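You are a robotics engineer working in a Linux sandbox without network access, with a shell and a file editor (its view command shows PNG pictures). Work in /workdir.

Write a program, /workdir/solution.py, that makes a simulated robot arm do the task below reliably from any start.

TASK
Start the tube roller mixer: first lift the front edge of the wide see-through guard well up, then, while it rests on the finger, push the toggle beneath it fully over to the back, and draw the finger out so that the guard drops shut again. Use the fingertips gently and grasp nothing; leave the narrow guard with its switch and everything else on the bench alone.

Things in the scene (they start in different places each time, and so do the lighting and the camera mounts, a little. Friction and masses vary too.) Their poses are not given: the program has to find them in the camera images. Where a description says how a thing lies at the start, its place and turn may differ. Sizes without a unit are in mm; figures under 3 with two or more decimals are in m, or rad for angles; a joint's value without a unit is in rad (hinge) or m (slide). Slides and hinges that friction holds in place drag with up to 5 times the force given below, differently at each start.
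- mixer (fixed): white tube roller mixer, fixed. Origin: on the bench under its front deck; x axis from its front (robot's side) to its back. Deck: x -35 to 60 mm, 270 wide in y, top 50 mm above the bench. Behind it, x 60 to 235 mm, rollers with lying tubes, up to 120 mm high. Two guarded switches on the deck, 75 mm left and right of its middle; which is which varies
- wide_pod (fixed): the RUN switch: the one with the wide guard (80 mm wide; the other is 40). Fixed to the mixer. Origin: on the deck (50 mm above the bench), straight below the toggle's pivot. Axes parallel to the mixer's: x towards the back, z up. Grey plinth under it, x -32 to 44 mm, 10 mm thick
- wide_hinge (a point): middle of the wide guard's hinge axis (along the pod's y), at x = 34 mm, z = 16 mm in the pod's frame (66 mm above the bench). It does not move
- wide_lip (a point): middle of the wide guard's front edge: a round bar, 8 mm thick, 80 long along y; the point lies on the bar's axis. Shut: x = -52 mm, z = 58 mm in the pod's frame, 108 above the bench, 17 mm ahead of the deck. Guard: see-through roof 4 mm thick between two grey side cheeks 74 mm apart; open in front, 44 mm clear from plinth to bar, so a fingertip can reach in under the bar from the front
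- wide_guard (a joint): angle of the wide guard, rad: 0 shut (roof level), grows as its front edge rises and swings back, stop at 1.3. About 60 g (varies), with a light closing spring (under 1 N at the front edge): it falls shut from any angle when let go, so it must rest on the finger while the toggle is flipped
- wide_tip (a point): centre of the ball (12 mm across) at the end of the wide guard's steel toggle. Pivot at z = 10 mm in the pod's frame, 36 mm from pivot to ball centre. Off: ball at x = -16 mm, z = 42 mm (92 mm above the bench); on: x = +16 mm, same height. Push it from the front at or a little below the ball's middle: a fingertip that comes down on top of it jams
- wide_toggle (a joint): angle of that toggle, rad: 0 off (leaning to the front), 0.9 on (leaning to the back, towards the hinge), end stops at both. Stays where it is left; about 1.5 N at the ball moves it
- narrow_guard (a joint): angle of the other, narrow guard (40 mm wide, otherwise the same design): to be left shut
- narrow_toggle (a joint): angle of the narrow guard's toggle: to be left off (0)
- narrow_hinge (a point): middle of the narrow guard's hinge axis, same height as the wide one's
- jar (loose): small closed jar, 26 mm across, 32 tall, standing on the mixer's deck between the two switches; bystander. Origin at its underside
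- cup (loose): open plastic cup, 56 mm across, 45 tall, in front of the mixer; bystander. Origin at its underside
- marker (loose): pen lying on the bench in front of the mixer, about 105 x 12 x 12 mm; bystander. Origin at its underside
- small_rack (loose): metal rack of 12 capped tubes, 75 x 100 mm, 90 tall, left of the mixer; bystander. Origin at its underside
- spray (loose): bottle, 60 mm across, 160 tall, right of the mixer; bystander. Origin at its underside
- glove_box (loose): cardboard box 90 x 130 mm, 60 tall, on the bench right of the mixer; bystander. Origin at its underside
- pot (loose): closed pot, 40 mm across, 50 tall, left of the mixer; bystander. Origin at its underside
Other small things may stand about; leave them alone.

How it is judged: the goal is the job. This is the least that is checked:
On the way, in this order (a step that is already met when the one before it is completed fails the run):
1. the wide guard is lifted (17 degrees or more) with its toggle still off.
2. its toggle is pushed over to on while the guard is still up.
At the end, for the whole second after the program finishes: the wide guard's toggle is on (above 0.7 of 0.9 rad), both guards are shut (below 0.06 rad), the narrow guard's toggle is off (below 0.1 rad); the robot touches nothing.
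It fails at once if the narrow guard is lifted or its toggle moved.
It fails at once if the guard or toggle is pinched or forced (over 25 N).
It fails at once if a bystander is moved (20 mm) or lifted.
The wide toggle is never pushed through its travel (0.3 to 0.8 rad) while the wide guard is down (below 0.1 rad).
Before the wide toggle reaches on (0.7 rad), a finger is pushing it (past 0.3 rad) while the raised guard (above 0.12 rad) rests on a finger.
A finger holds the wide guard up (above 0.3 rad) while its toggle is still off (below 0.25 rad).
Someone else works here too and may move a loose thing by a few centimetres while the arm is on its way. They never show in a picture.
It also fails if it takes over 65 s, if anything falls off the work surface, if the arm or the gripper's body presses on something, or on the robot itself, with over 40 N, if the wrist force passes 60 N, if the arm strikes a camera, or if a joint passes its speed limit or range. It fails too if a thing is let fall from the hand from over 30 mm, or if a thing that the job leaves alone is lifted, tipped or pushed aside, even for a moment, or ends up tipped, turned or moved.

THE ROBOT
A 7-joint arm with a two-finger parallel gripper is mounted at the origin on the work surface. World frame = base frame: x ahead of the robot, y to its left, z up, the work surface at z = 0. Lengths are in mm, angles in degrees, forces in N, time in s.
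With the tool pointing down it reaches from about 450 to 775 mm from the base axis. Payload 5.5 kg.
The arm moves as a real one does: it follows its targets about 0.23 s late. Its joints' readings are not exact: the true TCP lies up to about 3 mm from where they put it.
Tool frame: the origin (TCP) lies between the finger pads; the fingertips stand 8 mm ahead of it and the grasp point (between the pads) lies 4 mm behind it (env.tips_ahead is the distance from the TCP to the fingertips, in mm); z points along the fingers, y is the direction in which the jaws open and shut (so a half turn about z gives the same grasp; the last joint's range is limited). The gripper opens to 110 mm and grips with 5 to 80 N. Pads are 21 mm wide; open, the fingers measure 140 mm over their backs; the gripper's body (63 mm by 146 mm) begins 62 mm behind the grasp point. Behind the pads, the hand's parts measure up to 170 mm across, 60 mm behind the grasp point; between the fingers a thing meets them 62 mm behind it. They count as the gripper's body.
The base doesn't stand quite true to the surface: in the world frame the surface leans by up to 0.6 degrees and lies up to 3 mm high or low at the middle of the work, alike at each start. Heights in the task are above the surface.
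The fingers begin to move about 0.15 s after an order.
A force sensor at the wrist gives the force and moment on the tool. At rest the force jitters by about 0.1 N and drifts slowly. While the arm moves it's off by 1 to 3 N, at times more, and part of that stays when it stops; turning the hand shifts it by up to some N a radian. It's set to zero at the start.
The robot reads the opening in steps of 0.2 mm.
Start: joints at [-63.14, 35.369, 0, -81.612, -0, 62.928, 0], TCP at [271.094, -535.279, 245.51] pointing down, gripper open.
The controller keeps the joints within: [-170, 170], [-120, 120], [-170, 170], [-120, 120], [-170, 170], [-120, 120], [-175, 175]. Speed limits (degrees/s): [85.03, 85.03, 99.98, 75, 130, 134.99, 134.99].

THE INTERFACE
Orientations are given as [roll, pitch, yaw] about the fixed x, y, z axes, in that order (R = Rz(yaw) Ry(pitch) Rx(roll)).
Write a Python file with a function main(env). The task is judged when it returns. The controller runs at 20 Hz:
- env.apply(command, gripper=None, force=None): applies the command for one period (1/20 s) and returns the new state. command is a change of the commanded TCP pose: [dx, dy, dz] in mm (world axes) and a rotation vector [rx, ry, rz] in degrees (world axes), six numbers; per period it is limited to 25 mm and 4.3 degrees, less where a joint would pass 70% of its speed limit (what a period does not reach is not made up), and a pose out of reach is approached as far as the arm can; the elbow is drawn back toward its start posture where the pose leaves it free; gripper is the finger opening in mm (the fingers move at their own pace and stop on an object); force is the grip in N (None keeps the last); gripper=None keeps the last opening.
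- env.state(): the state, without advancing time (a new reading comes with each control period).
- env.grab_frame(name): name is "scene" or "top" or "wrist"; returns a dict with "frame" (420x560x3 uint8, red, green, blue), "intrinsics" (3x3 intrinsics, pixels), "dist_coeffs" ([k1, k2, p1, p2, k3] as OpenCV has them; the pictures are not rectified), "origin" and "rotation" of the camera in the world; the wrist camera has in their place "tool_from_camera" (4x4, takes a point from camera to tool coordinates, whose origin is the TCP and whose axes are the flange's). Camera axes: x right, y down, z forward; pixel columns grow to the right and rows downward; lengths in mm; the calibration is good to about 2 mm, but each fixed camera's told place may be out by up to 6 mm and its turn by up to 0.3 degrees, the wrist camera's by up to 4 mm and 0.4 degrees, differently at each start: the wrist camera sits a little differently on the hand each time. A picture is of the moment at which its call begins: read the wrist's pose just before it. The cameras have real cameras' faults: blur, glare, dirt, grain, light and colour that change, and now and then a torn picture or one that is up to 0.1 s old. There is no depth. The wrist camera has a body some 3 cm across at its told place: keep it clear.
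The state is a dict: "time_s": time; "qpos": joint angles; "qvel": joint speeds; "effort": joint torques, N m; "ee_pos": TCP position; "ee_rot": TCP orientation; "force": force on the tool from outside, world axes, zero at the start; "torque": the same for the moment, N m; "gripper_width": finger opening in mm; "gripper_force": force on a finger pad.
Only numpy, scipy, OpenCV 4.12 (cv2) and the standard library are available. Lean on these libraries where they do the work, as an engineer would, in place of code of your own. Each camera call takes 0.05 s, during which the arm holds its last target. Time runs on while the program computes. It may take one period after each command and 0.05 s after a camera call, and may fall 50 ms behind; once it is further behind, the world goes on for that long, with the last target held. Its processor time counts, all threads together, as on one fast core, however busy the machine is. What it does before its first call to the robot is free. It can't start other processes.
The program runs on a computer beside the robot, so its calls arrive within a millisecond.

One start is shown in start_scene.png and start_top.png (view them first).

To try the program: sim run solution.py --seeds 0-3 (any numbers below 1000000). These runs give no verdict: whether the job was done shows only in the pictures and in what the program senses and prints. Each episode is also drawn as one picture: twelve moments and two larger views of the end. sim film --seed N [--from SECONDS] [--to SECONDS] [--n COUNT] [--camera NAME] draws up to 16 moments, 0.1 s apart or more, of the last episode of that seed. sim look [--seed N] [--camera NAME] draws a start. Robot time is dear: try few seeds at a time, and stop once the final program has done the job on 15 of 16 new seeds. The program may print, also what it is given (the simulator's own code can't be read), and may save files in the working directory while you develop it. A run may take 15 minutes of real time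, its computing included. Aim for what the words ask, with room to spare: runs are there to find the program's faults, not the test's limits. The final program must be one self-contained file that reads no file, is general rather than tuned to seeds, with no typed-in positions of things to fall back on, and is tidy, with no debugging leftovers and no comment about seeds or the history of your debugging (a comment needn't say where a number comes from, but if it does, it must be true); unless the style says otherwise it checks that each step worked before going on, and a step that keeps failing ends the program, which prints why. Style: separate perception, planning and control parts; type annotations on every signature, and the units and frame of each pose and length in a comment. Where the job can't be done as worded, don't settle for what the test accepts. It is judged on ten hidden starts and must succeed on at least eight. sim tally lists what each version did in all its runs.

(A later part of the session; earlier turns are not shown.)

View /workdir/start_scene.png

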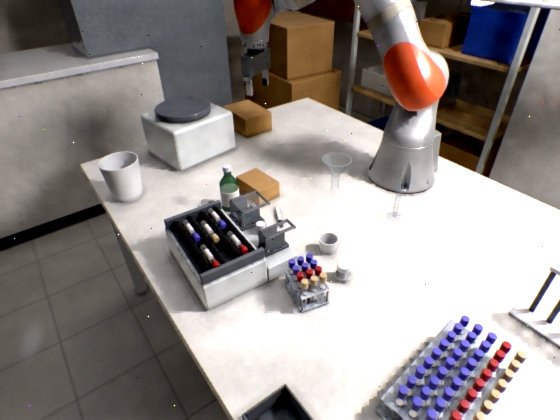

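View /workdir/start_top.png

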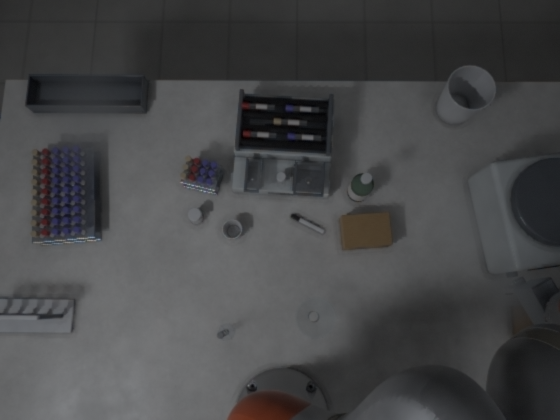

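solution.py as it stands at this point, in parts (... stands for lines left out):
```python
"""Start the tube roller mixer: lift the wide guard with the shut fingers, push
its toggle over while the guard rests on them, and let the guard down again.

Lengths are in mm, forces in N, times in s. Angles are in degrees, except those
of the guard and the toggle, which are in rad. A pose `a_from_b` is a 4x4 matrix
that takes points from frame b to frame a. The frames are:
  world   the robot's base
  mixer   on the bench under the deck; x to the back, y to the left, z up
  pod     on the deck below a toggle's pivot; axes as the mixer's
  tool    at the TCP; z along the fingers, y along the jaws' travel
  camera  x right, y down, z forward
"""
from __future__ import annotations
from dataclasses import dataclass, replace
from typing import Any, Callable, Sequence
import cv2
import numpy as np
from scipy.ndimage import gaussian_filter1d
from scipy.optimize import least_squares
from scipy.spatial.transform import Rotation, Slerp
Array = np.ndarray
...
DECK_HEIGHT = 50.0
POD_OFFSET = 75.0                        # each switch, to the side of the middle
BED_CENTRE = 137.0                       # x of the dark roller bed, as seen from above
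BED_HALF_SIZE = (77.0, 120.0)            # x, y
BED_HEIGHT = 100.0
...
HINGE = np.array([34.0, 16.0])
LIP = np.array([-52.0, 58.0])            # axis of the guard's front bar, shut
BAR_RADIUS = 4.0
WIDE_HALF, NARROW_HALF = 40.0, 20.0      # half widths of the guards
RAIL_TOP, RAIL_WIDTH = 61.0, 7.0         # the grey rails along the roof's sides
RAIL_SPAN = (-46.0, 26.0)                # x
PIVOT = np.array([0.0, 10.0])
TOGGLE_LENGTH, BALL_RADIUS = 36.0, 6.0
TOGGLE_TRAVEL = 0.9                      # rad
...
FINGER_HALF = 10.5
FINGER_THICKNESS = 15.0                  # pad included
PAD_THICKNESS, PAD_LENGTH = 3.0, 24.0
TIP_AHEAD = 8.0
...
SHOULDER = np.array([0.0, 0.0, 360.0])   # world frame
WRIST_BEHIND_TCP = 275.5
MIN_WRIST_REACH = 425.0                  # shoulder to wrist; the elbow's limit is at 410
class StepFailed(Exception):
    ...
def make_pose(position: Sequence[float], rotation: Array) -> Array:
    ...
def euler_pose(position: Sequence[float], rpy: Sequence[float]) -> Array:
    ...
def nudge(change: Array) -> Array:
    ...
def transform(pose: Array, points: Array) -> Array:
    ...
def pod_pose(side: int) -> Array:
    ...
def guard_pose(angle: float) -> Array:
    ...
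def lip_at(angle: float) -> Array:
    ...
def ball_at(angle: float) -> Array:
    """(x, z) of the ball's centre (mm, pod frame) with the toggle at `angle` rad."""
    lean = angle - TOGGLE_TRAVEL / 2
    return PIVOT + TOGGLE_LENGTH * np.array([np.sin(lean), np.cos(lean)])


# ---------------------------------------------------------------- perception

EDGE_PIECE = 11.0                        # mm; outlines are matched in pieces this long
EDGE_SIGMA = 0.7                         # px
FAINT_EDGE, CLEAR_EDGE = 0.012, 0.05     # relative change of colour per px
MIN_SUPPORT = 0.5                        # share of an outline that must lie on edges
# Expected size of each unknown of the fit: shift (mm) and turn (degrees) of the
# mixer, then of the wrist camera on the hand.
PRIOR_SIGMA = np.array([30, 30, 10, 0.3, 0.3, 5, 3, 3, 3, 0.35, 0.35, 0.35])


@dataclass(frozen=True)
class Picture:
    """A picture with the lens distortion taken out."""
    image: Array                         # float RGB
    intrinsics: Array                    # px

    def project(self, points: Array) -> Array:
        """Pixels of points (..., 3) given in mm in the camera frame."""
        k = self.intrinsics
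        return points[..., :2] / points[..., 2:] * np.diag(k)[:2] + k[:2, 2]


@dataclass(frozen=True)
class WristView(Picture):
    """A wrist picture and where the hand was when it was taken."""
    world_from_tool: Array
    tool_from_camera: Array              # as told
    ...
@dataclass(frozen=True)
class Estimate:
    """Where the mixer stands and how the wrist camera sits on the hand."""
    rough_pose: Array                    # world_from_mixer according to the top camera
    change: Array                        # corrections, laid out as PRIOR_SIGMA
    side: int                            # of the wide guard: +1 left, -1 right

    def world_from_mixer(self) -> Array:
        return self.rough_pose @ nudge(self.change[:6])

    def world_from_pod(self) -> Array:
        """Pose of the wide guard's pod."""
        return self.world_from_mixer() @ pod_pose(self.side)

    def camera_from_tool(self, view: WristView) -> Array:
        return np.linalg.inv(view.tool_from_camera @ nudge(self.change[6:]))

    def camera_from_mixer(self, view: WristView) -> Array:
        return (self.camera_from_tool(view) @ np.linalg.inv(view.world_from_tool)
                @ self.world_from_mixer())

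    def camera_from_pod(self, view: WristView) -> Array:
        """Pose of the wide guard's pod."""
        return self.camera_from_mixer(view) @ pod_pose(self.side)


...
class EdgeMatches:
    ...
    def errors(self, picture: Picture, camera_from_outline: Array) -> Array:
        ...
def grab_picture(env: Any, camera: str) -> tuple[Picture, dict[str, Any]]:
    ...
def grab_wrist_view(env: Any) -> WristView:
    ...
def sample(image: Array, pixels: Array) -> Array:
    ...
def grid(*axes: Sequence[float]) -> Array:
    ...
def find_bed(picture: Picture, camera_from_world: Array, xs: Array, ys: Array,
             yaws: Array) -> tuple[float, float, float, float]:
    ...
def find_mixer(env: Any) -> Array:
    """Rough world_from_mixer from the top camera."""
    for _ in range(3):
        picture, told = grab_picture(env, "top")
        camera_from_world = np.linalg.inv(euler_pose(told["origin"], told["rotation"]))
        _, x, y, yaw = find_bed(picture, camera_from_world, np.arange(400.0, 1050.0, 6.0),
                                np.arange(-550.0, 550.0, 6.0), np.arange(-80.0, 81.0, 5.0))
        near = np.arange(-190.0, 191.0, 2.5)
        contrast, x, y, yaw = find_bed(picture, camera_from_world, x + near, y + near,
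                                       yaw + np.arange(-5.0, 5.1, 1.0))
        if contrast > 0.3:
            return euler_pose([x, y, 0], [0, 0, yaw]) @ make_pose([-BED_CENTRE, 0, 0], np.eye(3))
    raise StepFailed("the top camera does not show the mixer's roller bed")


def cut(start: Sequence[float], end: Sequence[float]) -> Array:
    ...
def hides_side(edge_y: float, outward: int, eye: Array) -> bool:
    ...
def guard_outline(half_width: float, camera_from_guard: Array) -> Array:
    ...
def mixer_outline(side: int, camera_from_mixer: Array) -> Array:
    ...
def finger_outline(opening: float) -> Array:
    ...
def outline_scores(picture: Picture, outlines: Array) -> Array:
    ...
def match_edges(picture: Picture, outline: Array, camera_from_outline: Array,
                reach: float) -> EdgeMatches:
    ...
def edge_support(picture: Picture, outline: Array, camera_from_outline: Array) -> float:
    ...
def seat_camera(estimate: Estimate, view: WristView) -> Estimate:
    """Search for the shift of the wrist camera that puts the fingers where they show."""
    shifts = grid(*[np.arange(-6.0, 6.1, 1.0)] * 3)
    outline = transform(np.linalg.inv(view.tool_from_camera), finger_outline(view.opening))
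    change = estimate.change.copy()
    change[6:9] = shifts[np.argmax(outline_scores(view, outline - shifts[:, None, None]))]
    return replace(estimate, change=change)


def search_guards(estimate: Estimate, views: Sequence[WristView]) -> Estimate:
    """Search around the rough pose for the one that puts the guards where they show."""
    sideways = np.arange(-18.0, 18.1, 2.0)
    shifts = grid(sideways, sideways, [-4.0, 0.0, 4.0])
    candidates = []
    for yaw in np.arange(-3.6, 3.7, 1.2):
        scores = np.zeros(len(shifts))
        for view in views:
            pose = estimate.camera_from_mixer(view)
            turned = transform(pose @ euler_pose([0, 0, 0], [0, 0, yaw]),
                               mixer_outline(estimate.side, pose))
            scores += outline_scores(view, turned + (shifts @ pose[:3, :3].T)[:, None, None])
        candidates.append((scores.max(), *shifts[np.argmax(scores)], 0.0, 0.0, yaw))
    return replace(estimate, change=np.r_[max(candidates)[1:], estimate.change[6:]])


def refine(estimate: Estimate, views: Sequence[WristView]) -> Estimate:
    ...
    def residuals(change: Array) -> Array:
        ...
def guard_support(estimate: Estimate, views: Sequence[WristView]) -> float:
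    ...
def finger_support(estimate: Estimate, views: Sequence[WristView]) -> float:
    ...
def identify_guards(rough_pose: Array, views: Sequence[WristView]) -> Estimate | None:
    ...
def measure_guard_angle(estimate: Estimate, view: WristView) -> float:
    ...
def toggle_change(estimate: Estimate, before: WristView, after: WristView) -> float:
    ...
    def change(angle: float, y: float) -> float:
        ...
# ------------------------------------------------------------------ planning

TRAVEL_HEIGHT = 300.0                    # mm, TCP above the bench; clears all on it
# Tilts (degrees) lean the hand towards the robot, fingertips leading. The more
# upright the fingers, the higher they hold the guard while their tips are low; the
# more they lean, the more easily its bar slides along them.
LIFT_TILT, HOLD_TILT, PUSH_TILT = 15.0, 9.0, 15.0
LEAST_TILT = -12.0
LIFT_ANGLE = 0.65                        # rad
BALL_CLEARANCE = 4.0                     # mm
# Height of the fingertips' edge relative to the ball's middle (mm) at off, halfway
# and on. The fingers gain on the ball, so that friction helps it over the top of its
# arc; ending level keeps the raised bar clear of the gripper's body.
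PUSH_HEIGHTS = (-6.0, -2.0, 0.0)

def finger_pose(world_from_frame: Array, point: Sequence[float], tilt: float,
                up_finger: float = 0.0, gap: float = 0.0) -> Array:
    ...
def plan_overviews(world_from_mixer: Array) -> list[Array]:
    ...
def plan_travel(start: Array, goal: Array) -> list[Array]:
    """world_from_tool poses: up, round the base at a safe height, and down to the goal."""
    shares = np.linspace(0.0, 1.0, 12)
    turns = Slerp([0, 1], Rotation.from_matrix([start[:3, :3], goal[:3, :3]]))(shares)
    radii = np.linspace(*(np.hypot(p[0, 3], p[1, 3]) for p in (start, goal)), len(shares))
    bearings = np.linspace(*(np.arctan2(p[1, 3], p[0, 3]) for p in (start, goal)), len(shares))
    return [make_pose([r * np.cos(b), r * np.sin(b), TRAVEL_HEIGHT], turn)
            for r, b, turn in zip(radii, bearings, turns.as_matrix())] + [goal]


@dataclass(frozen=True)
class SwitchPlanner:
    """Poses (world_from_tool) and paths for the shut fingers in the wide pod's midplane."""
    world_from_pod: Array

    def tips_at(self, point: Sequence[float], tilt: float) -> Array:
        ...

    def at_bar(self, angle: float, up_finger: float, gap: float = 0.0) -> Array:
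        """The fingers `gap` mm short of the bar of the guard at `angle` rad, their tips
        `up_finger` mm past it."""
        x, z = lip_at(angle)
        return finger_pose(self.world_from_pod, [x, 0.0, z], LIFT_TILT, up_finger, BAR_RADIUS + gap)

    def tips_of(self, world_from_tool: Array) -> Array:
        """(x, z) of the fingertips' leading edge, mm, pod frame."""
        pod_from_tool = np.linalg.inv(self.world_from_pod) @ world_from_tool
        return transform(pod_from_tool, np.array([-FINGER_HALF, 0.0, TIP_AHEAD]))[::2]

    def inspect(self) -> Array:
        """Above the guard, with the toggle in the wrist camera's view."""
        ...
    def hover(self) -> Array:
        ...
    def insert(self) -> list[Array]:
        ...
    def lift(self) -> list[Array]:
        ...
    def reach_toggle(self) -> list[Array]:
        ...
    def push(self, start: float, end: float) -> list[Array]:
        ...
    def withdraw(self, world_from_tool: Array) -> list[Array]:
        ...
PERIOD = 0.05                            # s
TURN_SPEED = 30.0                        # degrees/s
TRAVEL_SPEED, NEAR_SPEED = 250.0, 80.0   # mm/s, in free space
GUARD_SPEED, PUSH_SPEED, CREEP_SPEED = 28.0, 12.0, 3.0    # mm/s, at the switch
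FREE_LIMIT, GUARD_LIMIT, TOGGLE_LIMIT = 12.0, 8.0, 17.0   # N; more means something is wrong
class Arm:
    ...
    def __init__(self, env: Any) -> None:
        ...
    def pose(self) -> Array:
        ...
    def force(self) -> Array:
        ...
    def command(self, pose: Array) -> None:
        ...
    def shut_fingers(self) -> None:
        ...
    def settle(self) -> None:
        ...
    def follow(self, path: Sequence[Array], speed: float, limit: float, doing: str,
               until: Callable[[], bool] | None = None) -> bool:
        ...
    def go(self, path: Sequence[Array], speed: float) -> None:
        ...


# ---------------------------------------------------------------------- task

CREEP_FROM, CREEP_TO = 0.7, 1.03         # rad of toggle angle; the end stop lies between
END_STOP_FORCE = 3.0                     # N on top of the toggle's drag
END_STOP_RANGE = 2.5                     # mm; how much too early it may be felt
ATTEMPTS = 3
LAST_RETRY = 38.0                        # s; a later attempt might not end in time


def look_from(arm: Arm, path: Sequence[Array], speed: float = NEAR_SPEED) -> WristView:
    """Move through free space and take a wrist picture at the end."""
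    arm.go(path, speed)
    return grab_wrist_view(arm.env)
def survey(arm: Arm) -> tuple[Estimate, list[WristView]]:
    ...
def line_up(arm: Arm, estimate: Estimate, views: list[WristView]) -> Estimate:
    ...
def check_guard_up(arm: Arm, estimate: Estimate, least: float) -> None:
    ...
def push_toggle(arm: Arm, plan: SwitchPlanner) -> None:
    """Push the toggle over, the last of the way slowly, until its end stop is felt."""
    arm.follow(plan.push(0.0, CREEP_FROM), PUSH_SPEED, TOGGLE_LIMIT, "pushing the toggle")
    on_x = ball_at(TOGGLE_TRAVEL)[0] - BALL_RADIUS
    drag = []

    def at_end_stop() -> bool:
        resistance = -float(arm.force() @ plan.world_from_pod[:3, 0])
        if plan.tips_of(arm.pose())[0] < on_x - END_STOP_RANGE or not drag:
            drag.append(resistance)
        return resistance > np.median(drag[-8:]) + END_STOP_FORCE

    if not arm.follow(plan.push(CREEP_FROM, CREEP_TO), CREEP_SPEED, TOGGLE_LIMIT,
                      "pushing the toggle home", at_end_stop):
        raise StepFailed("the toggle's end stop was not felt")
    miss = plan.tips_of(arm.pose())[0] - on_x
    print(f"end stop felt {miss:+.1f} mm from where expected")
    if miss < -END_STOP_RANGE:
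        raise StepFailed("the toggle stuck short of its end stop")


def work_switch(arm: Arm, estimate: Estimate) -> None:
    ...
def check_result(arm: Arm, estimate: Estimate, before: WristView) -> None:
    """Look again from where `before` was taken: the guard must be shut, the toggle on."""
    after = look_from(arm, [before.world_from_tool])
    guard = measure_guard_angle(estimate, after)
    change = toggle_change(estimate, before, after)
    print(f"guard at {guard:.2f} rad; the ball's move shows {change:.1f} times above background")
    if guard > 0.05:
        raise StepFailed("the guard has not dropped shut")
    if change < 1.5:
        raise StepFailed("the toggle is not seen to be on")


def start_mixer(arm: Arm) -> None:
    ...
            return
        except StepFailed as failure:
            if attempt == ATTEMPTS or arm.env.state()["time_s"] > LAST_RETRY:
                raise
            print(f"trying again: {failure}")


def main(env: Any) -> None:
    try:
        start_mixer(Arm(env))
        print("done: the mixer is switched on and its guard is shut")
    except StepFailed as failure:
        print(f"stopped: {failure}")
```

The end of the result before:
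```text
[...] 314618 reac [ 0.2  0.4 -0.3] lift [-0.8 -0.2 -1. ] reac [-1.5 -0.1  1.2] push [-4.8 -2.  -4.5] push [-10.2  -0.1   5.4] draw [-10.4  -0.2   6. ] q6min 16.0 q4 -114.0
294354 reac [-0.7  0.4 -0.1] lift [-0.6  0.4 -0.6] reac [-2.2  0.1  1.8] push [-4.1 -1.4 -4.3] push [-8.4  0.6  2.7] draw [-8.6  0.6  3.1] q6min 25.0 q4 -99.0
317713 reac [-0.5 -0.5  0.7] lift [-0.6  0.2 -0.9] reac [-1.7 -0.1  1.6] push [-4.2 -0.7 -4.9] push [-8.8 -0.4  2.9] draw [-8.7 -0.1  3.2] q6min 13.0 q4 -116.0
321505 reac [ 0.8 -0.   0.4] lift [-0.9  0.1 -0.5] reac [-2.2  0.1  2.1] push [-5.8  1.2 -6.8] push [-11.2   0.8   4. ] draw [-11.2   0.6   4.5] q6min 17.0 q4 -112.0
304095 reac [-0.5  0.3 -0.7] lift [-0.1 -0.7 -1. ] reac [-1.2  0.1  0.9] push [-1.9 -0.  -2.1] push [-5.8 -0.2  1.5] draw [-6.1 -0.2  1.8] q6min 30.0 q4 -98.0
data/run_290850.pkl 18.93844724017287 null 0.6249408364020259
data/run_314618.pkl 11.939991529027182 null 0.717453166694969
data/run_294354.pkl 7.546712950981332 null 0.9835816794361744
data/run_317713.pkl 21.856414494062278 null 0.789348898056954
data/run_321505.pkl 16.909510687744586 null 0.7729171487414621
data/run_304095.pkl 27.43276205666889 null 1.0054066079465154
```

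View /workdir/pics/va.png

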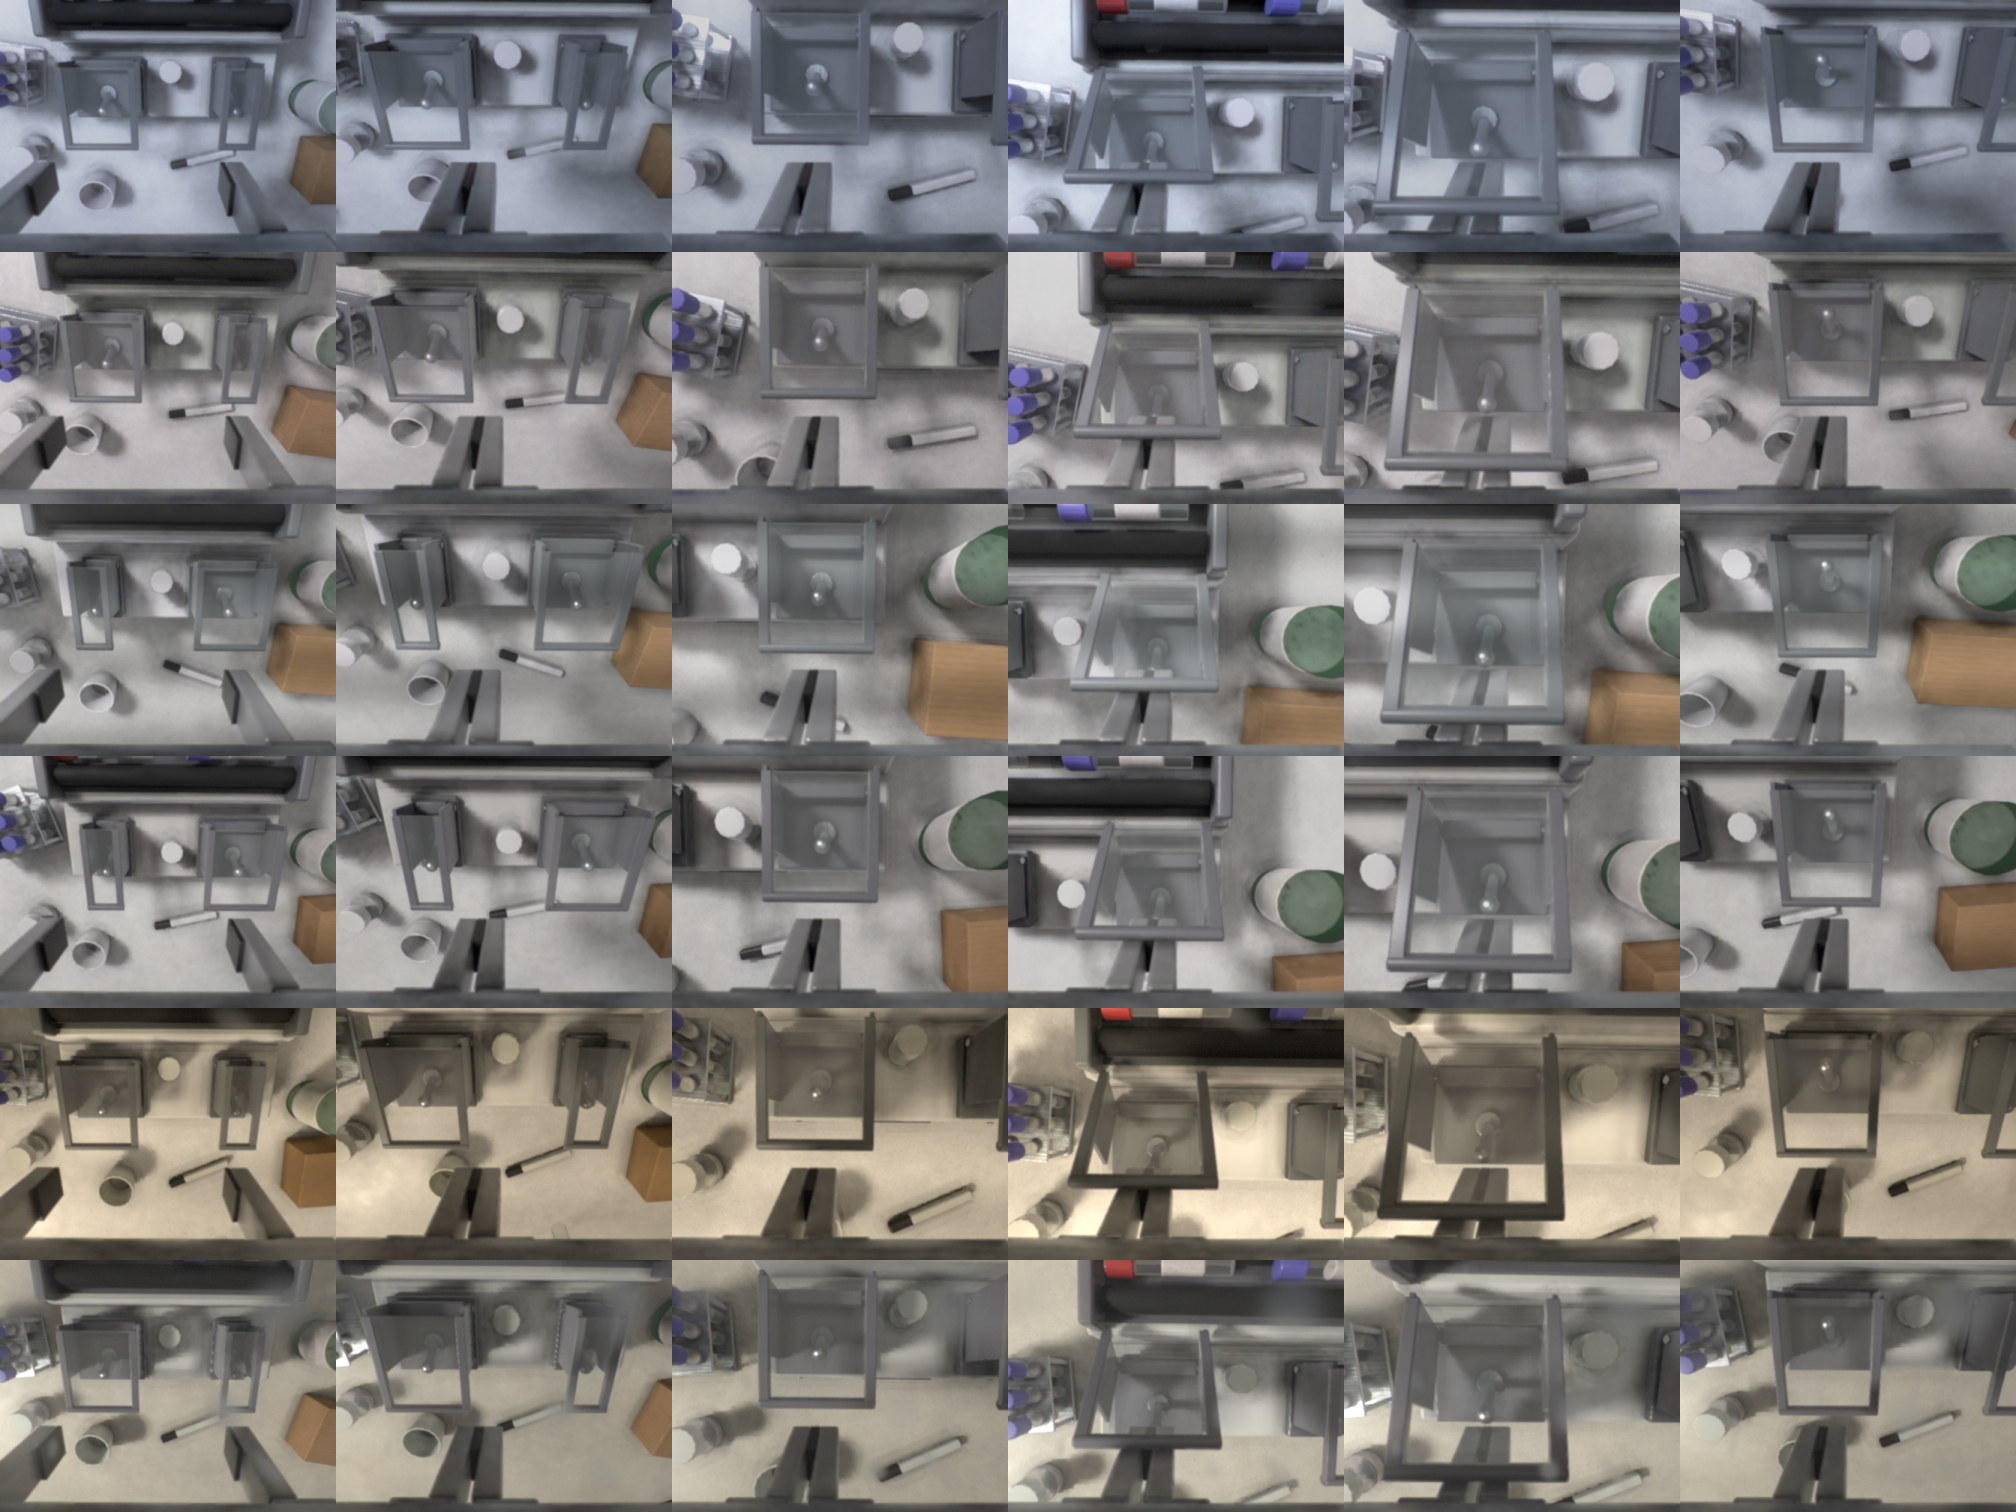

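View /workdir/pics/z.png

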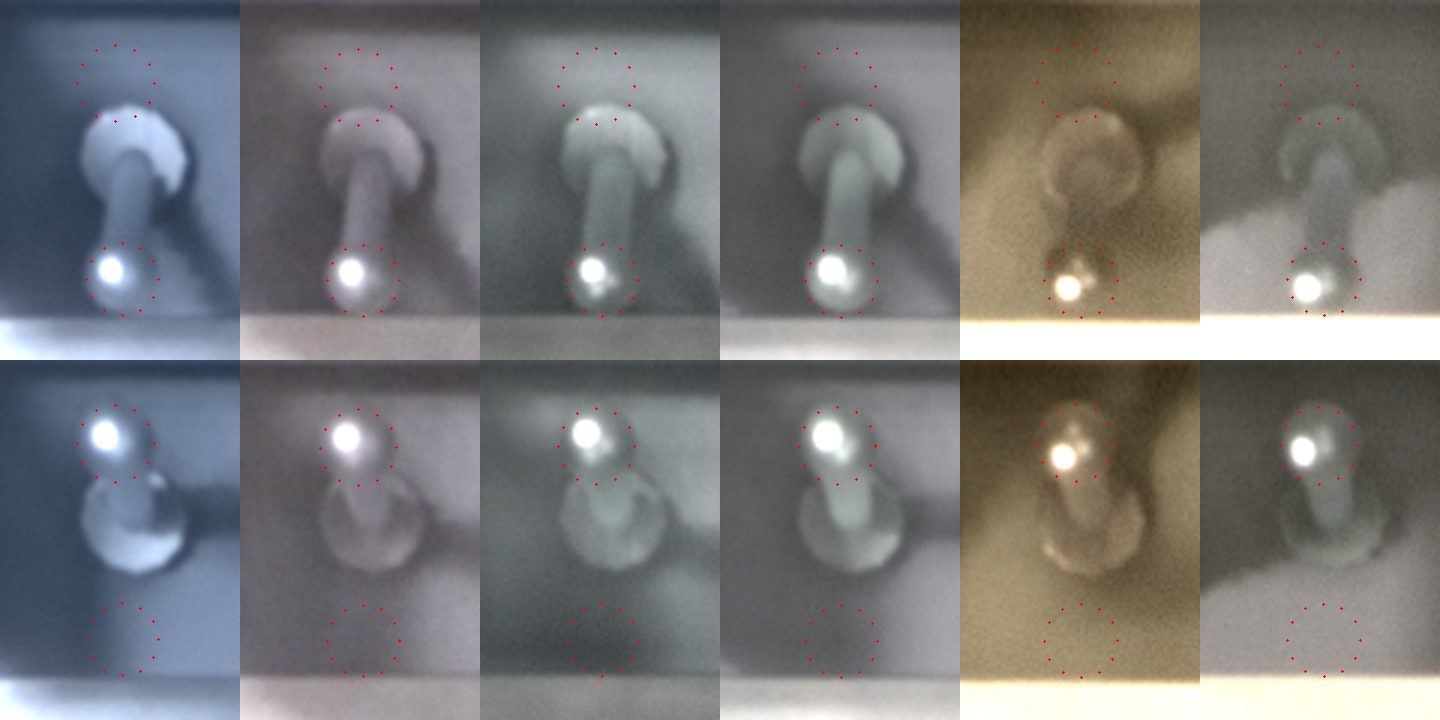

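```bash
cd /workdir; python3 - <<'E'
s=open('solution.py').read()
def rep(a,b):
    global s
    assert s.count(a)==1,a
    s=s.replace(a,b)
rep('''    world_from_tool: Array
    tool_from_camera: Array              # as told''','''    world_from_tool: Array               # as the joints read, mm
    tool_from_camera: Array              # as the calibration tells it, mm''')
rep('''    def world_from_mixer(self) -> Array:
''','''    def world_from_mixer(self) -> Array:
        """Fitted pose of the mixer, mm."""
''')
rep('''    def camera_from_tool(self, view: WristView) -> Array:
''','''    def camera_from_tool(self, view: WristView) -> Array:
        """Pose of the hand before the wrist camera as it really sits, mm."""
''')
rep('''    def camera_from_mixer(self, view: WristView) -> Array:
''','''    def camera_from_mixer(self, view: WristView) -> Array:
        """Pose of the mixer in a view, mm."""
''')
rep('''        """Pose of the wide guard's pod."""
        return self.camera''','''        """Pose of the wide guard's pod in a view, mm."""
        return self.camera''')
rep('''"""Pose of the wide guard's pod."""''','''"""Fitted pose of the wide guard's pod, mm."""''')
rep('''    world_from_pod: Array

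''','''    world_from_pod: Array                # mm

''')
rep("ATTEMPTS = 3\n","MIN_TOGGLE_CHANGE = 2.0                  # see toggle_change\nATTEMPTS = 3\n")
rep("if change < 1.5:","if change < MIN_TOGGLE_CHANGE:")
rep("        if contrast > 0.3:","        if contrast > MIN_BED_CONTRAST:")
rep("MIN_SUPPORT = 0.5 ","MIN_BED_CONTRAST = 0.3                   # log of brightness, surroundings over bed\nMIN_SUPPORT = 0.5 ")
rep("LEAST_TILT = -12.0\n","LEAST_TILT = -12.0                       # where reach allows no more\n")
rep('''    sideways = np.arange(-18.0, 18.1, 2.0)
''','''    sideways = np.arange(-20.0, 20.1, 2.0)                    # mm, mixer frame
''')
rep("shifts = grid(*[np.arange(-6.0, 6.1, 1.0)] * 3)","shifts = grid(*[np.arange(-6.0, 6.1, 1.0)] * 3)           # mm, camera frame")
rep('''    on_x = ball_at(TOGGLE_TRAVEL)[0] - BALL_RADIUS
    drag = []
''','''    on_x = ball_at(TOGGLE_TRAVEL)[0] - BALL_RADIUS            # of the tips; mm, pod frame
    drag: list[float] = []                                    # N, felt before the end stop
''')
rep('''def main(env: Any) -> None:
''','''def main(env: Any) -> None:
    """Do the job, or print why it had to stop."""
''')
rep("A pose `a_from_b` is a 4x4 matrix\nthat takes points from frame b to frame a.","A pose `a_from_b` is a 4x4 matrix\nthat takes points (mm) from frame b to frame a.")
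open('solution.py','w').write(s)
E
sed -n '/- planning/,$p' solution.py; awk 'length>100' solution.py; python3 -m pyflakes solution.py 2>&1 | head -3
```

```bash
cd /workdir; sim run solution.py --seeds 500-507 | cut -c1-130
```

```text
# ------------------------------------------------------------------ planning

TRAVEL_HEIGHT = 300.0                    # mm, TCP above the bench; clears all on it
# Tilts (degrees) lean the hand towards the robot, fingertips leading. The more
# upright the fingers, the higher they hold the guard while their tips are low; the
# more they lean, the more easily its bar slides along them.
LIFT_TILT, HOLD_TILT, PUSH_TILT = 15.0, 9.0, 15.0
LEAST_TILT = -12.0                       # where reach allows no more
LIFT_ANGLE = 0.65                        # rad
BALL_CLEARANCE = 4.0                     # mm
# Height of the fingertips' edge relative to the ball's middle (mm) at off, halfway
# and on. The fingers gain on the ball, so that friction helps it over the top of its
# arc; ending level keeps the raised bar clear of the gripper's body.
PUSH_HEIGHTS = (-6.0, -2.0, 0.0)


def finger_pose(world_from_frame: Array, point: Sequence[float], tilt: float,
                up_finger: float = 0.0, gap: float = 0.0) -> Array:
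    """world_from_tool with the fingers' face turned to the back of the mixer or pod frame
    and `gap` mm short of `point` (mm, in that frame), which lies `up_finger` mm above
    the tips. The tilt (degrees) is lessened as far as the elbow's limit requires."""
    for trial in np.arange(tilt, LEAST_TILT - 0.01, -0.1):
        sin, cos = np.sin(np.radians(trial)), np.cos(np.radians(trial))
        turn = np.array([[-cos, 0.0, sin], [0.0, 1.0, 0.0], [-sin, 0.0, -cos]])
        in_tool = np.array([-FINGER_HALF - gap, 0.0, TIP_AHEAD - up_finger])
        pose = world_from_frame @ make_pose(point - turn @ in_tool, turn)
        wrist = transform(pose, np.array([0.0, 0.0, -WRIST_BEHIND_TCP]))
        if np.linalg.norm(wrist - SHOULDER) >= MIN_WRIST_REACH:
            return pose
    raise StepFailed("the mixer stands too near the robot's base")


def plan_overviews(world_from_mixer: Array) -> list[Array]:
    """world_from_tool poses from which the wrist camera sees both guards."""
    stations = (([-25.0, 15.0, 207.0], 0.0), ([-32.0, 15.0, 170.0], -8.0),   # tips (mm), tilt
                ([-45.0, 50.0, 215.0], 0.0), ([-15.0, -20.0, 215.0], 5.0))
    return [finger_pose(world_from_mixer, tips, tilt) for tips, tilt in stations]


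def plan_travel(start: Array, goal: Array) -> list[Array]:
    """world_from_tool poses: up, round the base at a safe height, and down to the goal."""
    shares = np.linspace(0.0, 1.0, 12)
    turns = Slerp([0, 1], Rotation.from_matrix([start[:3, :3], goal[:3, :3]]))(shares)
    radii = np.linspace(*(np.hypot(p[0, 3], p[1, 3]) for p in (start, goal)), len(shares))
    bearings = np.linspace(*(np.arctan2(p[1, 3], p[0, 3]) for p in (start, goal)), len(shares))
    return [make_pose([r * np.cos(b), r * np.sin(b), TRAVEL_HEIGHT], turn)
            for r, b, turn in zip(radii, bearings, turns.as_matrix())] + [goal]


@dataclass(frozen=True)
class SwitchPlanner:
    """Poses (world_from_tool) and paths for the shut fingers in the wide pod's midplane."""
    world_from_pod: Array                # mm

    def tips_at(self, point: Sequence[float], tilt: float) -> Array:
        """The fingertips' leading edge at (x, z), mm, pod frame."""
        return finger_pose(self.world_from_pod, [point[0], 0.0, point[1]], tilt)

    def at_bar(self, angle: float, up_finger: float, gap: float = 0.0) -> Array:
        """The fingers `gap` mm short of the bar of the guard at `angle` rad, their tips
        `up_finger` mm past it."""
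        x, z = lip_at(angle)
        return finger_pose(self.world_from_pod, [x, 0.0, z], LIFT_TILT, up_finger, BAR_RADIUS + gap)

    def tips_of(self, world_from_tool: Array) -> Array:
        """(x, z) of the fingertips' leading edge, mm, pod frame."""
        pod_from_tool = np.linalg.inv(self.world_from_pod) @ world_from_tool
        return transform(pod_from_tool, np.array([-FINGER_HALF, 0.0, TIP_AHEAD]))[::2]

    def inspect(self) -> Array:
        """Above the guard, with the toggle in the wrist camera's view."""
        return self.tips_at(LIP + [5.0, 35.0], -2.0)

    def hover(self) -> Array:
        """Fingertips just above and in front of the bar."""
        return self.at_bar(0.0, -12.0, gap=8.0)

    def insert(self) -> list[Array]:
        """Down past the bar without touching it."""
        return [self.at_bar(0.0, up, gap) for up, gap in np.linspace([-12, 8], [42, 4], 6)]

    def lift(self) -> list[Array]:
        """Along the bar's arc. The fingers rise a little faster than the bar, so that
        friction helps to open the guard rather than wedging it."""
        return [self.at_bar(*step) for step in np.linspace([0.0, 33.0], [LIFT_ANGLE, 26.0], 14)]

    def reach_toggle(self) -> list[Array]:
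        """From the lifted pose down in front of the ball; the guard stays on the fingers."""
        front = ball_at(0.0) + [-BALL_RADIUS - BALL_CLEARANCE, PUSH_HEIGHTS[0]]
        return [self.tips_at(front + [0.0, rise], HOLD_TILT) for rise in (20.0, 0.0)]

    def push(self, start: float, end: float) -> list[Array]:
        """Behind the ball's arc between two toggle angles (rad)."""
        poses = []
        for angle in np.linspace(start, end, 10):
            height = np.interp(angle, np.linspace(0.0, TOGGLE_TRAVEL, 3), PUSH_HEIGHTS)
            tilt = np.interp(angle, [0.0, TOGGLE_TRAVEL / 2], [HOLD_TILT, PUSH_TILT])
            stop = min(angle, TOGGLE_TRAVEL)
            beyond = TOGGLE_LENGTH * (angle - stop)
            poses.append(self.tips_at(ball_at(stop) + [beyond - BALL_RADIUS, height], tilt))
        return poses

    def withdraw(self, world_from_tool: Array) -> list[Array]:
        """From the given pose level to the front, which lets the guard down."""
        tips = self.tips_of(world_from_tool)
        clear = [LIP[0] - BAR_RADIUS - 8.0, tips[1]]
        return [self.tips_at(point, PUSH_TILT) for point in np.linspace(tips, clear, 8)[1:]]


# ------------------------------------------------------------------- control

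PERIOD = 0.05                            # s
TURN_SPEED = 30.0                        # degrees/s
TRAVEL_SPEED, NEAR_SPEED = 250.0, 80.0   # mm/s, in free space
GUARD_SPEED, PUSH_SPEED, CREEP_SPEED = 28.0, 12.0, 3.0    # mm/s, at the switch
FREE_LIMIT, GUARD_LIMIT, TOGGLE_LIMIT = 12.0, 8.0, 17.0   # N; more means something is wrong


class Arm:
    """Follows paths of world_from_tool poses while watching the wrist force."""

    def __init__(self, env: Any) -> None:
        self.env = env
        self.target = self.pose()        # world_from_tool as last commanded
        self.rest_force = self.force()   # N, world axes, read when last at rest and free

    def pose(self) -> Array:
        """Measured world_from_tool."""
        state = self.env.state()
        return euler_pose(state["ee_pos"], state["ee_rot"])

    def force(self) -> Array:
        """Wrist force (N, world axes)."""
        return np.array(self.env.state()["force"])

    def command(self, pose: Array) -> None:
        """Make `pose` (world_from_tool) the target for one period."""
        turn = Rotation.from_matrix(pose[:3, :3] @ self.target[:3, :3].T)
        self.env.apply(np.r_[pose[:3, 3] - self.target[:3, 3], turn.as_rotvec(degrees=True)])
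        self.target = pose

    def shut_fingers(self) -> None:
        """Close the empty jaws."""
        for _ in range(80):
            if self.env.apply(np.zeros(6), gripper=0.0, force=10.0)["gripper_width"] < 1.5:
                return
        raise StepFailed("the fingers do not shut")

    def settle(self) -> None:
        """Hold the target until the TCP has stopped, for 1.5 s at most."""
        for _ in range(10):
            before = self.pose()[:3, 3]
            for _ in range(3):
                self.command(self.target)
            if np.linalg.norm(self.pose()[:3, 3] - before) < 0.15:
                return

    def follow(self, path: Sequence[Array], speed: float, limit: float, doing: str,
               until: Callable[[], bool] | None = None) -> bool:
        """Go through the poses at `speed` mm/s; True if `until` ended the move early.
        A load of over `limit` N stops the arm and fails the step."""
        poses = np.array([self.target, *path])
        places, turns = poses[:, :3, 3], Rotation.from_matrix(poses[:, :3, :3])
        spans = np.maximum(np.linalg.norm(np.diff(places, axis=0), axis=1) / speed,
                           np.degrees((turns[1:] * turns[:-1].inv()).magnitude()) / TURN_SPEED)
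        times = np.r_[0.0, np.cumsum(spans + 1e-6)]
        ramp = int(np.clip(speed / 25.0, 1, 10))          # periods to gain or lose speed
        rates = np.convolve(np.ones(int(times[-1] / PERIOD) + 1), np.ones(ramp))
        clock = np.minimum(np.cumsum(rates) / rates.sum(), 1.0) * times[-1]
        for time, turn in zip(clock, Slerp(times, turns)(clock).as_matrix()):
            self.command(make_pose([np.interp(time, times, axis) for axis in places.T], turn))
            overloaded = np.linalg.norm(self.force() - self.rest_force) > limit
            if overloaded or (until is not None and until()):
                self.command(self.pose())                 # the target runs ahead of the hand
                if overloaded:
                    raise StepFailed(f"met over {limit:.0f} N while {doing}")
                return True
        return False

    def go(self, path: Sequence[Array], speed: float) -> None:
        """Follow a path through free space and come to rest at its end. Any motion that
        the controller has dropped on the way is made up."""
        for _ in range(3):
            self.follow(path, speed, FREE_LIMIT, "moving through free space")
            self.settle()
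            miss = np.linalg.inv(self.pose()) @ self.target
            if (np.linalg.norm(miss[:3, 3]) < 0.5
                    and np.degrees(Rotation.from_matrix(miss[:3, :3]).magnitude()) < 0.3):
                self.rest_force = self.force()
                return
            self.target, path, speed = self.pose(), path[-1:], NEAR_SPEED
        raise StepFailed("the arm does not reach its target")


# ---------------------------------------------------------------------- task

CREEP_FROM, CREEP_TO = 0.7, 1.03         # rad of toggle angle; the end stop lies between
END_STOP_FORCE = 3.0                     # N on top of the toggle's drag
END_STOP_RANGE = 2.5                     # mm; how much too early it may be felt
MIN_TOGGLE_CHANGE = 2.0                  # see toggle_change
ATTEMPTS = 3
LAST_RETRY = 38.0                        # s; a later attempt might not end in time


def look_from(arm: Arm, path: Sequence[Array], speed: float = NEAR_SPEED) -> WristView:
    """Move through free space and take a wrist picture at the end."""
    arm.go(path, speed)
    return grab_wrist_view(arm.env)


def survey(arm: Arm) -> tuple[Estimate, list[WristView]]:
    """Find the mixer and look at it from above until the wide guard is told apart."""
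    rough_pose = find_mixer(arm.env)
    first, *others = plan_overviews(rough_pose)
    views = [look_from(arm, plan_travel(arm.target, first), TRAVEL_SPEED)]
    arm.shut_fingers()
    for pose in others:
        views.append(look_from(arm, [pose]))
        estimate = identify_guards(rough_pose, views)
        if estimate is not None:
            return estimate, views
    raise StepFailed("cannot tell the wide guard from the narrow one")


def line_up(arm: Arm, estimate: Estimate, views: list[WristView]) -> Estimate:
    """Hover at the bar and refit with bar and fingertips side by side in one picture,
    which is added to `views`."""
    views.append(look_from(arm, [SwitchPlanner(estimate.world_from_pod()).hover()]))
    estimate = refine(estimate, views)
    guards, fingers = guard_support(estimate, views), finger_support(estimate, views)
    print(f"outline support at the bar: guards {guards:.2f}, fingers {fingers:.2f}")
    if min(guards, fingers) < MIN_SUPPORT:
        raise StepFailed("the pictures do not bear out the fitted pose")
    return estimate


def check_guard_up(arm: Arm, estimate: Estimate, least: float) -> None:
    """Fail unless the wrist camera shows the guard open by `least` rad or more."""
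    arm.settle()
    angle = measure_guard_angle(estimate, grab_wrist_view(arm.env))
    print(f"guard on the fingers at {angle:.2f} rad")
    if angle < least:
        raise StepFailed("the guard is not up")


def push_toggle(arm: Arm, plan: SwitchPlanner) -> None:
    """Push the toggle over, the last of the way slowly, until its end stop is felt."""
    arm.follow(plan.push(0.0, CREEP_FROM), PUSH_SPEED, TOGGLE_LIMIT, "pushing the toggle")
    on_x = ball_at(TOGGLE_TRAVEL)[0] - BALL_RADIUS            # of the tips; mm, pod frame
    drag: list[float] = []                                    # N, felt before the end stop

    def at_end_stop() -> bool:
        resistance = -float(arm.force() @ plan.world_from_pod[:3, 0])
        if plan.tips_of(arm.pose())[0] < on_x - END_STOP_RANGE or not drag:
            drag.append(resistance)
        return resistance > np.median(drag[-8:]) + END_STOP_FORCE

    if not arm.follow(plan.push(CREEP_FROM, CREEP_TO), CREEP_SPEED, TOGGLE_LIMIT,
                      "pushing the toggle home", at_end_stop):
        raise StepFailed("the toggle's end stop was not felt")
    miss = plan.tips_of(arm.pose())[0] - on_x
    print(f"end stop felt {miss:+.1f} mm from where expected")
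    if miss < -END_STOP_RANGE:
        raise StepFailed("the toggle stuck short of its end stop")


def work_switch(arm: Arm, estimate: Estimate) -> None:
    """From the hover pose: lift the guard and push the toggle. Whether that works or
    not, draw the fingers out again."""
    plan = SwitchPlanner(estimate.world_from_pod())
    try:
        arm.follow(plan.insert(), GUARD_SPEED, GUARD_LIMIT, "reaching past the bar")
        arm.settle()
        arm.follow(plan.lift(), GUARD_SPEED, GUARD_LIMIT, "lifting the guard")
        check_guard_up(arm, estimate, LIFT_ANGLE - 0.15)
        arm.follow(plan.reach_toggle(), GUARD_SPEED, GUARD_LIMIT, "reaching for the toggle")
        check_guard_up(arm, estimate, 0.3)
        push_toggle(arm, plan)
    finally:
        arm.follow(plan.withdraw(arm.target), GUARD_SPEED, TOGGLE_LIMIT + 6, "drawing out")
        arm.go([plan.hover()], NEAR_SPEED)


def check_result(arm: Arm, estimate: Estimate, before: WristView) -> None:
    """Look again from where `before` was taken: the guard must be shut, the toggle on."""
    after = look_from(arm, [before.world_from_tool])
    guard = measure_guard_angle(estimate, after)
    change = toggle_change(estimate, before, after)
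    print(f"guard at {guard:.2f} rad; the ball's move shows {change:.1f} times above background")
    if guard > 0.05:
        raise StepFailed("the guard has not dropped shut")
    if change < MIN_TOGGLE_CHANGE:
        raise StepFailed("the toggle is not seen to be on")


def start_mixer(arm: Arm) -> None:
    """The whole job; the work at the switch is tried again while time allows."""
    estimate, views = survey(arm)
    before = look_from(arm, [SwitchPlanner(estimate.world_from_pod()).inspect()])
    views.append(before)
    estimate = refine(estimate, views)
    for attempt in range(1, ATTEMPTS + 1):
        try:
            estimate = line_up(arm, estimate, views)
            work_switch(arm, estimate)
            check_result(arm, estimate, before)
            return
        except StepFailed as failure:
            if attempt == ATTEMPTS or arm.env.state()["time_s"] > LAST_RETRY:
                raise
            print(f"trying again: {failure}")


def main(env: Any) -> None:
    """Do the job, or print why it had to stop."""
    try:
        start_mixer(Arm(env))
        print("done: the mixer is switched on and its guard is shut")
    except StepFailed as failure:
        print(f"stopped: {failure}")
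```

```text
seed 500: ran (32.42 s, 0.78 s of it while the program computed)
  peaks (forces smoothed over 0.04 s; joint_speed as a share of its limit): {'wrist_N': 7.88, 'joint_speed': 0.44}
  printed:
    outline support with the wide guard on the left 0.93, on the right 0.60
    outline support at the bar: guards 0.92, fingers 0.93
    guard on the fingers at 0.66 rad
    guard on the fingers at 0.40 rad
    end stop felt +1.0 mm from where expected
    guard at 0.01 rad; the ball's move shows 6.5 times above background
    done: the mixer is switched on and its guard is shut
seed 501: ran (32.85 s, 0.8 s of it while the program computed)
  peaks (forces smoothed over 0.04 s; joint_speed as a share of its limit): {'wrist_N': 9.28, 'joint_speed': 0.43}
  printed:
    outline support with the wide guard on the left 0.64, on the right 0.97
    outline support at the bar: guards 0.89, fingers 0.93
    guard on the fingers at 0.66 rad
    guard on the fingers at 0.40 rad
    end stop felt +0.9 mm from where expected
    guard at -0.01 rad; the ball's move shows 11.9 times above background
    done: the mixer is switched on and its guard is shut
seed 502: ran (32.86 s, 0.86 s of it while the program computed)
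  peaks (forces smoothed over 0.04 s; joint_speed as a share of its limit): {'wrist_N': 8.66, 'joint_speed': 0.39}
  printed:
    outline support with the wide guard on the left 0.64, on the right 1.00
    outline support at the bar: guards 0.84, fingers 0.93
    guard on the fingers at 0.66 rad
    guard on the fingers at 0.40 rad
    end stop felt +0.9 mm from where expected
    guard at 0.02 rad; the ball's move shows 28.3 times above background
    done: the mixer is switched on and its guard is shut
seed 503: ran (32.27 s, 0.72 s of it while the program computed)
  peaks (forces smoothed over 0.04 s; joint_speed as a share of its limit): {'wrist_N': 11.83, 'joint_speed': 0.46}
  printed:
    outline support with the wide guard on the left 0.95, on the right 0.62
    outline support at the bar: guards 0.93, fingers 0.93
    guard on the fingers at 0.66 rad
    guard on the fingers at 0.40 rad
    end stop felt +1.1 mm from where expected
    guard at -0.01 rad; the ball's move shows 5.1 times above background
    done: the mixer is switched on and its guard is shut
seed 504: ran (31.53 s, 0.93 s of it while the program computed)
  peaks (forces smoothed over 0.04 s; joint_speed as a share of its limit): {'wrist_N': 9.25, 'joint_speed': 0.39}
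  printed:
    outline support with the wide guard on the left 0.95, on the right 0.60
    outline support at the bar: guards 0.92, fingers 0.84
    guard on the fingers at 0.66 rad
    guard on the fingers at 0.40 rad
    end stop felt +1.0 mm from where expected
    guard at 0.01 rad; the ball's move shows 21.7 times above background
    done: the mixer is switched on and its guard is shut
seed 505: ran (33.52 s, 0.78 s of it while the program computed)
  peaks (forces smoothed over 0.04 s; joint_speed as a share of its limit): {'wrist_N': 11.65, 'joint_speed': 0.42}
  printed:
    outline support with the wide guard on the left 0.62, on the right 1.00
    outline support at the bar: guards 0.89, fingers 0.93
    guard on the fingers at 0.66 rad
    guard on the fingers at 0.39 rad
    end stop felt +1.1 mm from where expected
    guard at 0.02 rad; the ball's move shows 7.2 times above background
    done: the mixer is switched on and its guard is shut
seed 506: ran (33.15 s, 1.0 s of it while the program computed)
  peaks (forces smoothed over 0.04 s; joint_speed as a share of its limit): {'wrist_N': 12.13, 'joint_speed': 0.43}
  printed:
    outline support with the wide guard on the left 0.66, on the right 0.98
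    outline support at the bar: guards 0.89, fingers 0.87
    guard on the fingers at 0.66 rad
    guard on the fingers at 0.39 rad
    end stop felt +0.9 mm from where expected
    guard at -0.02 rad; the ball's move shows 6.1 times above background
    done: the mixer is switched on and its guard is shut
seed 507: ran (31.62 s, 0.92 s of it while the program computed)
  peaks (forces smoothed over 0.04 s; joint_speed as a share of its limit): {'wrist_N': 9.14, 'joint_speed': 0.3}
  printed:
    outline support with the wide guard on the left 0.98, on the right 0.62
    outline support at the bar: guards 0.91, fingers 0.93
    guard on the fingers at 0.66 rad
    guard on the fingers at 0.40 rad
    end stop felt +1.0 mm from where expected
    guard at 0.00 rad; the ball's move shows 8.8 times above background
    done: the mixer is switched on and its guard is shut
seed 500 drawn, picture: /workdir/pics/film_42_500.png
seed 501 drawn, picture: /workdir/pics/film_42_501.png
seed 502 drawn, picture: /workdir/pics/film_42_502.png
seed 503 drawn, picture: /workdir/pics/film_42_503.png
seed 504 drawn, picture: /workdir/pics/film_42_504.png
seed 505 drawn, picture: /workdir/pics/film_42_505.png
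seed 506 drawn, picture: /workdir/pics/film_42_506.png
seed 507 drawn, picture: /workdir/pics/film_42_507.png
8 run
```

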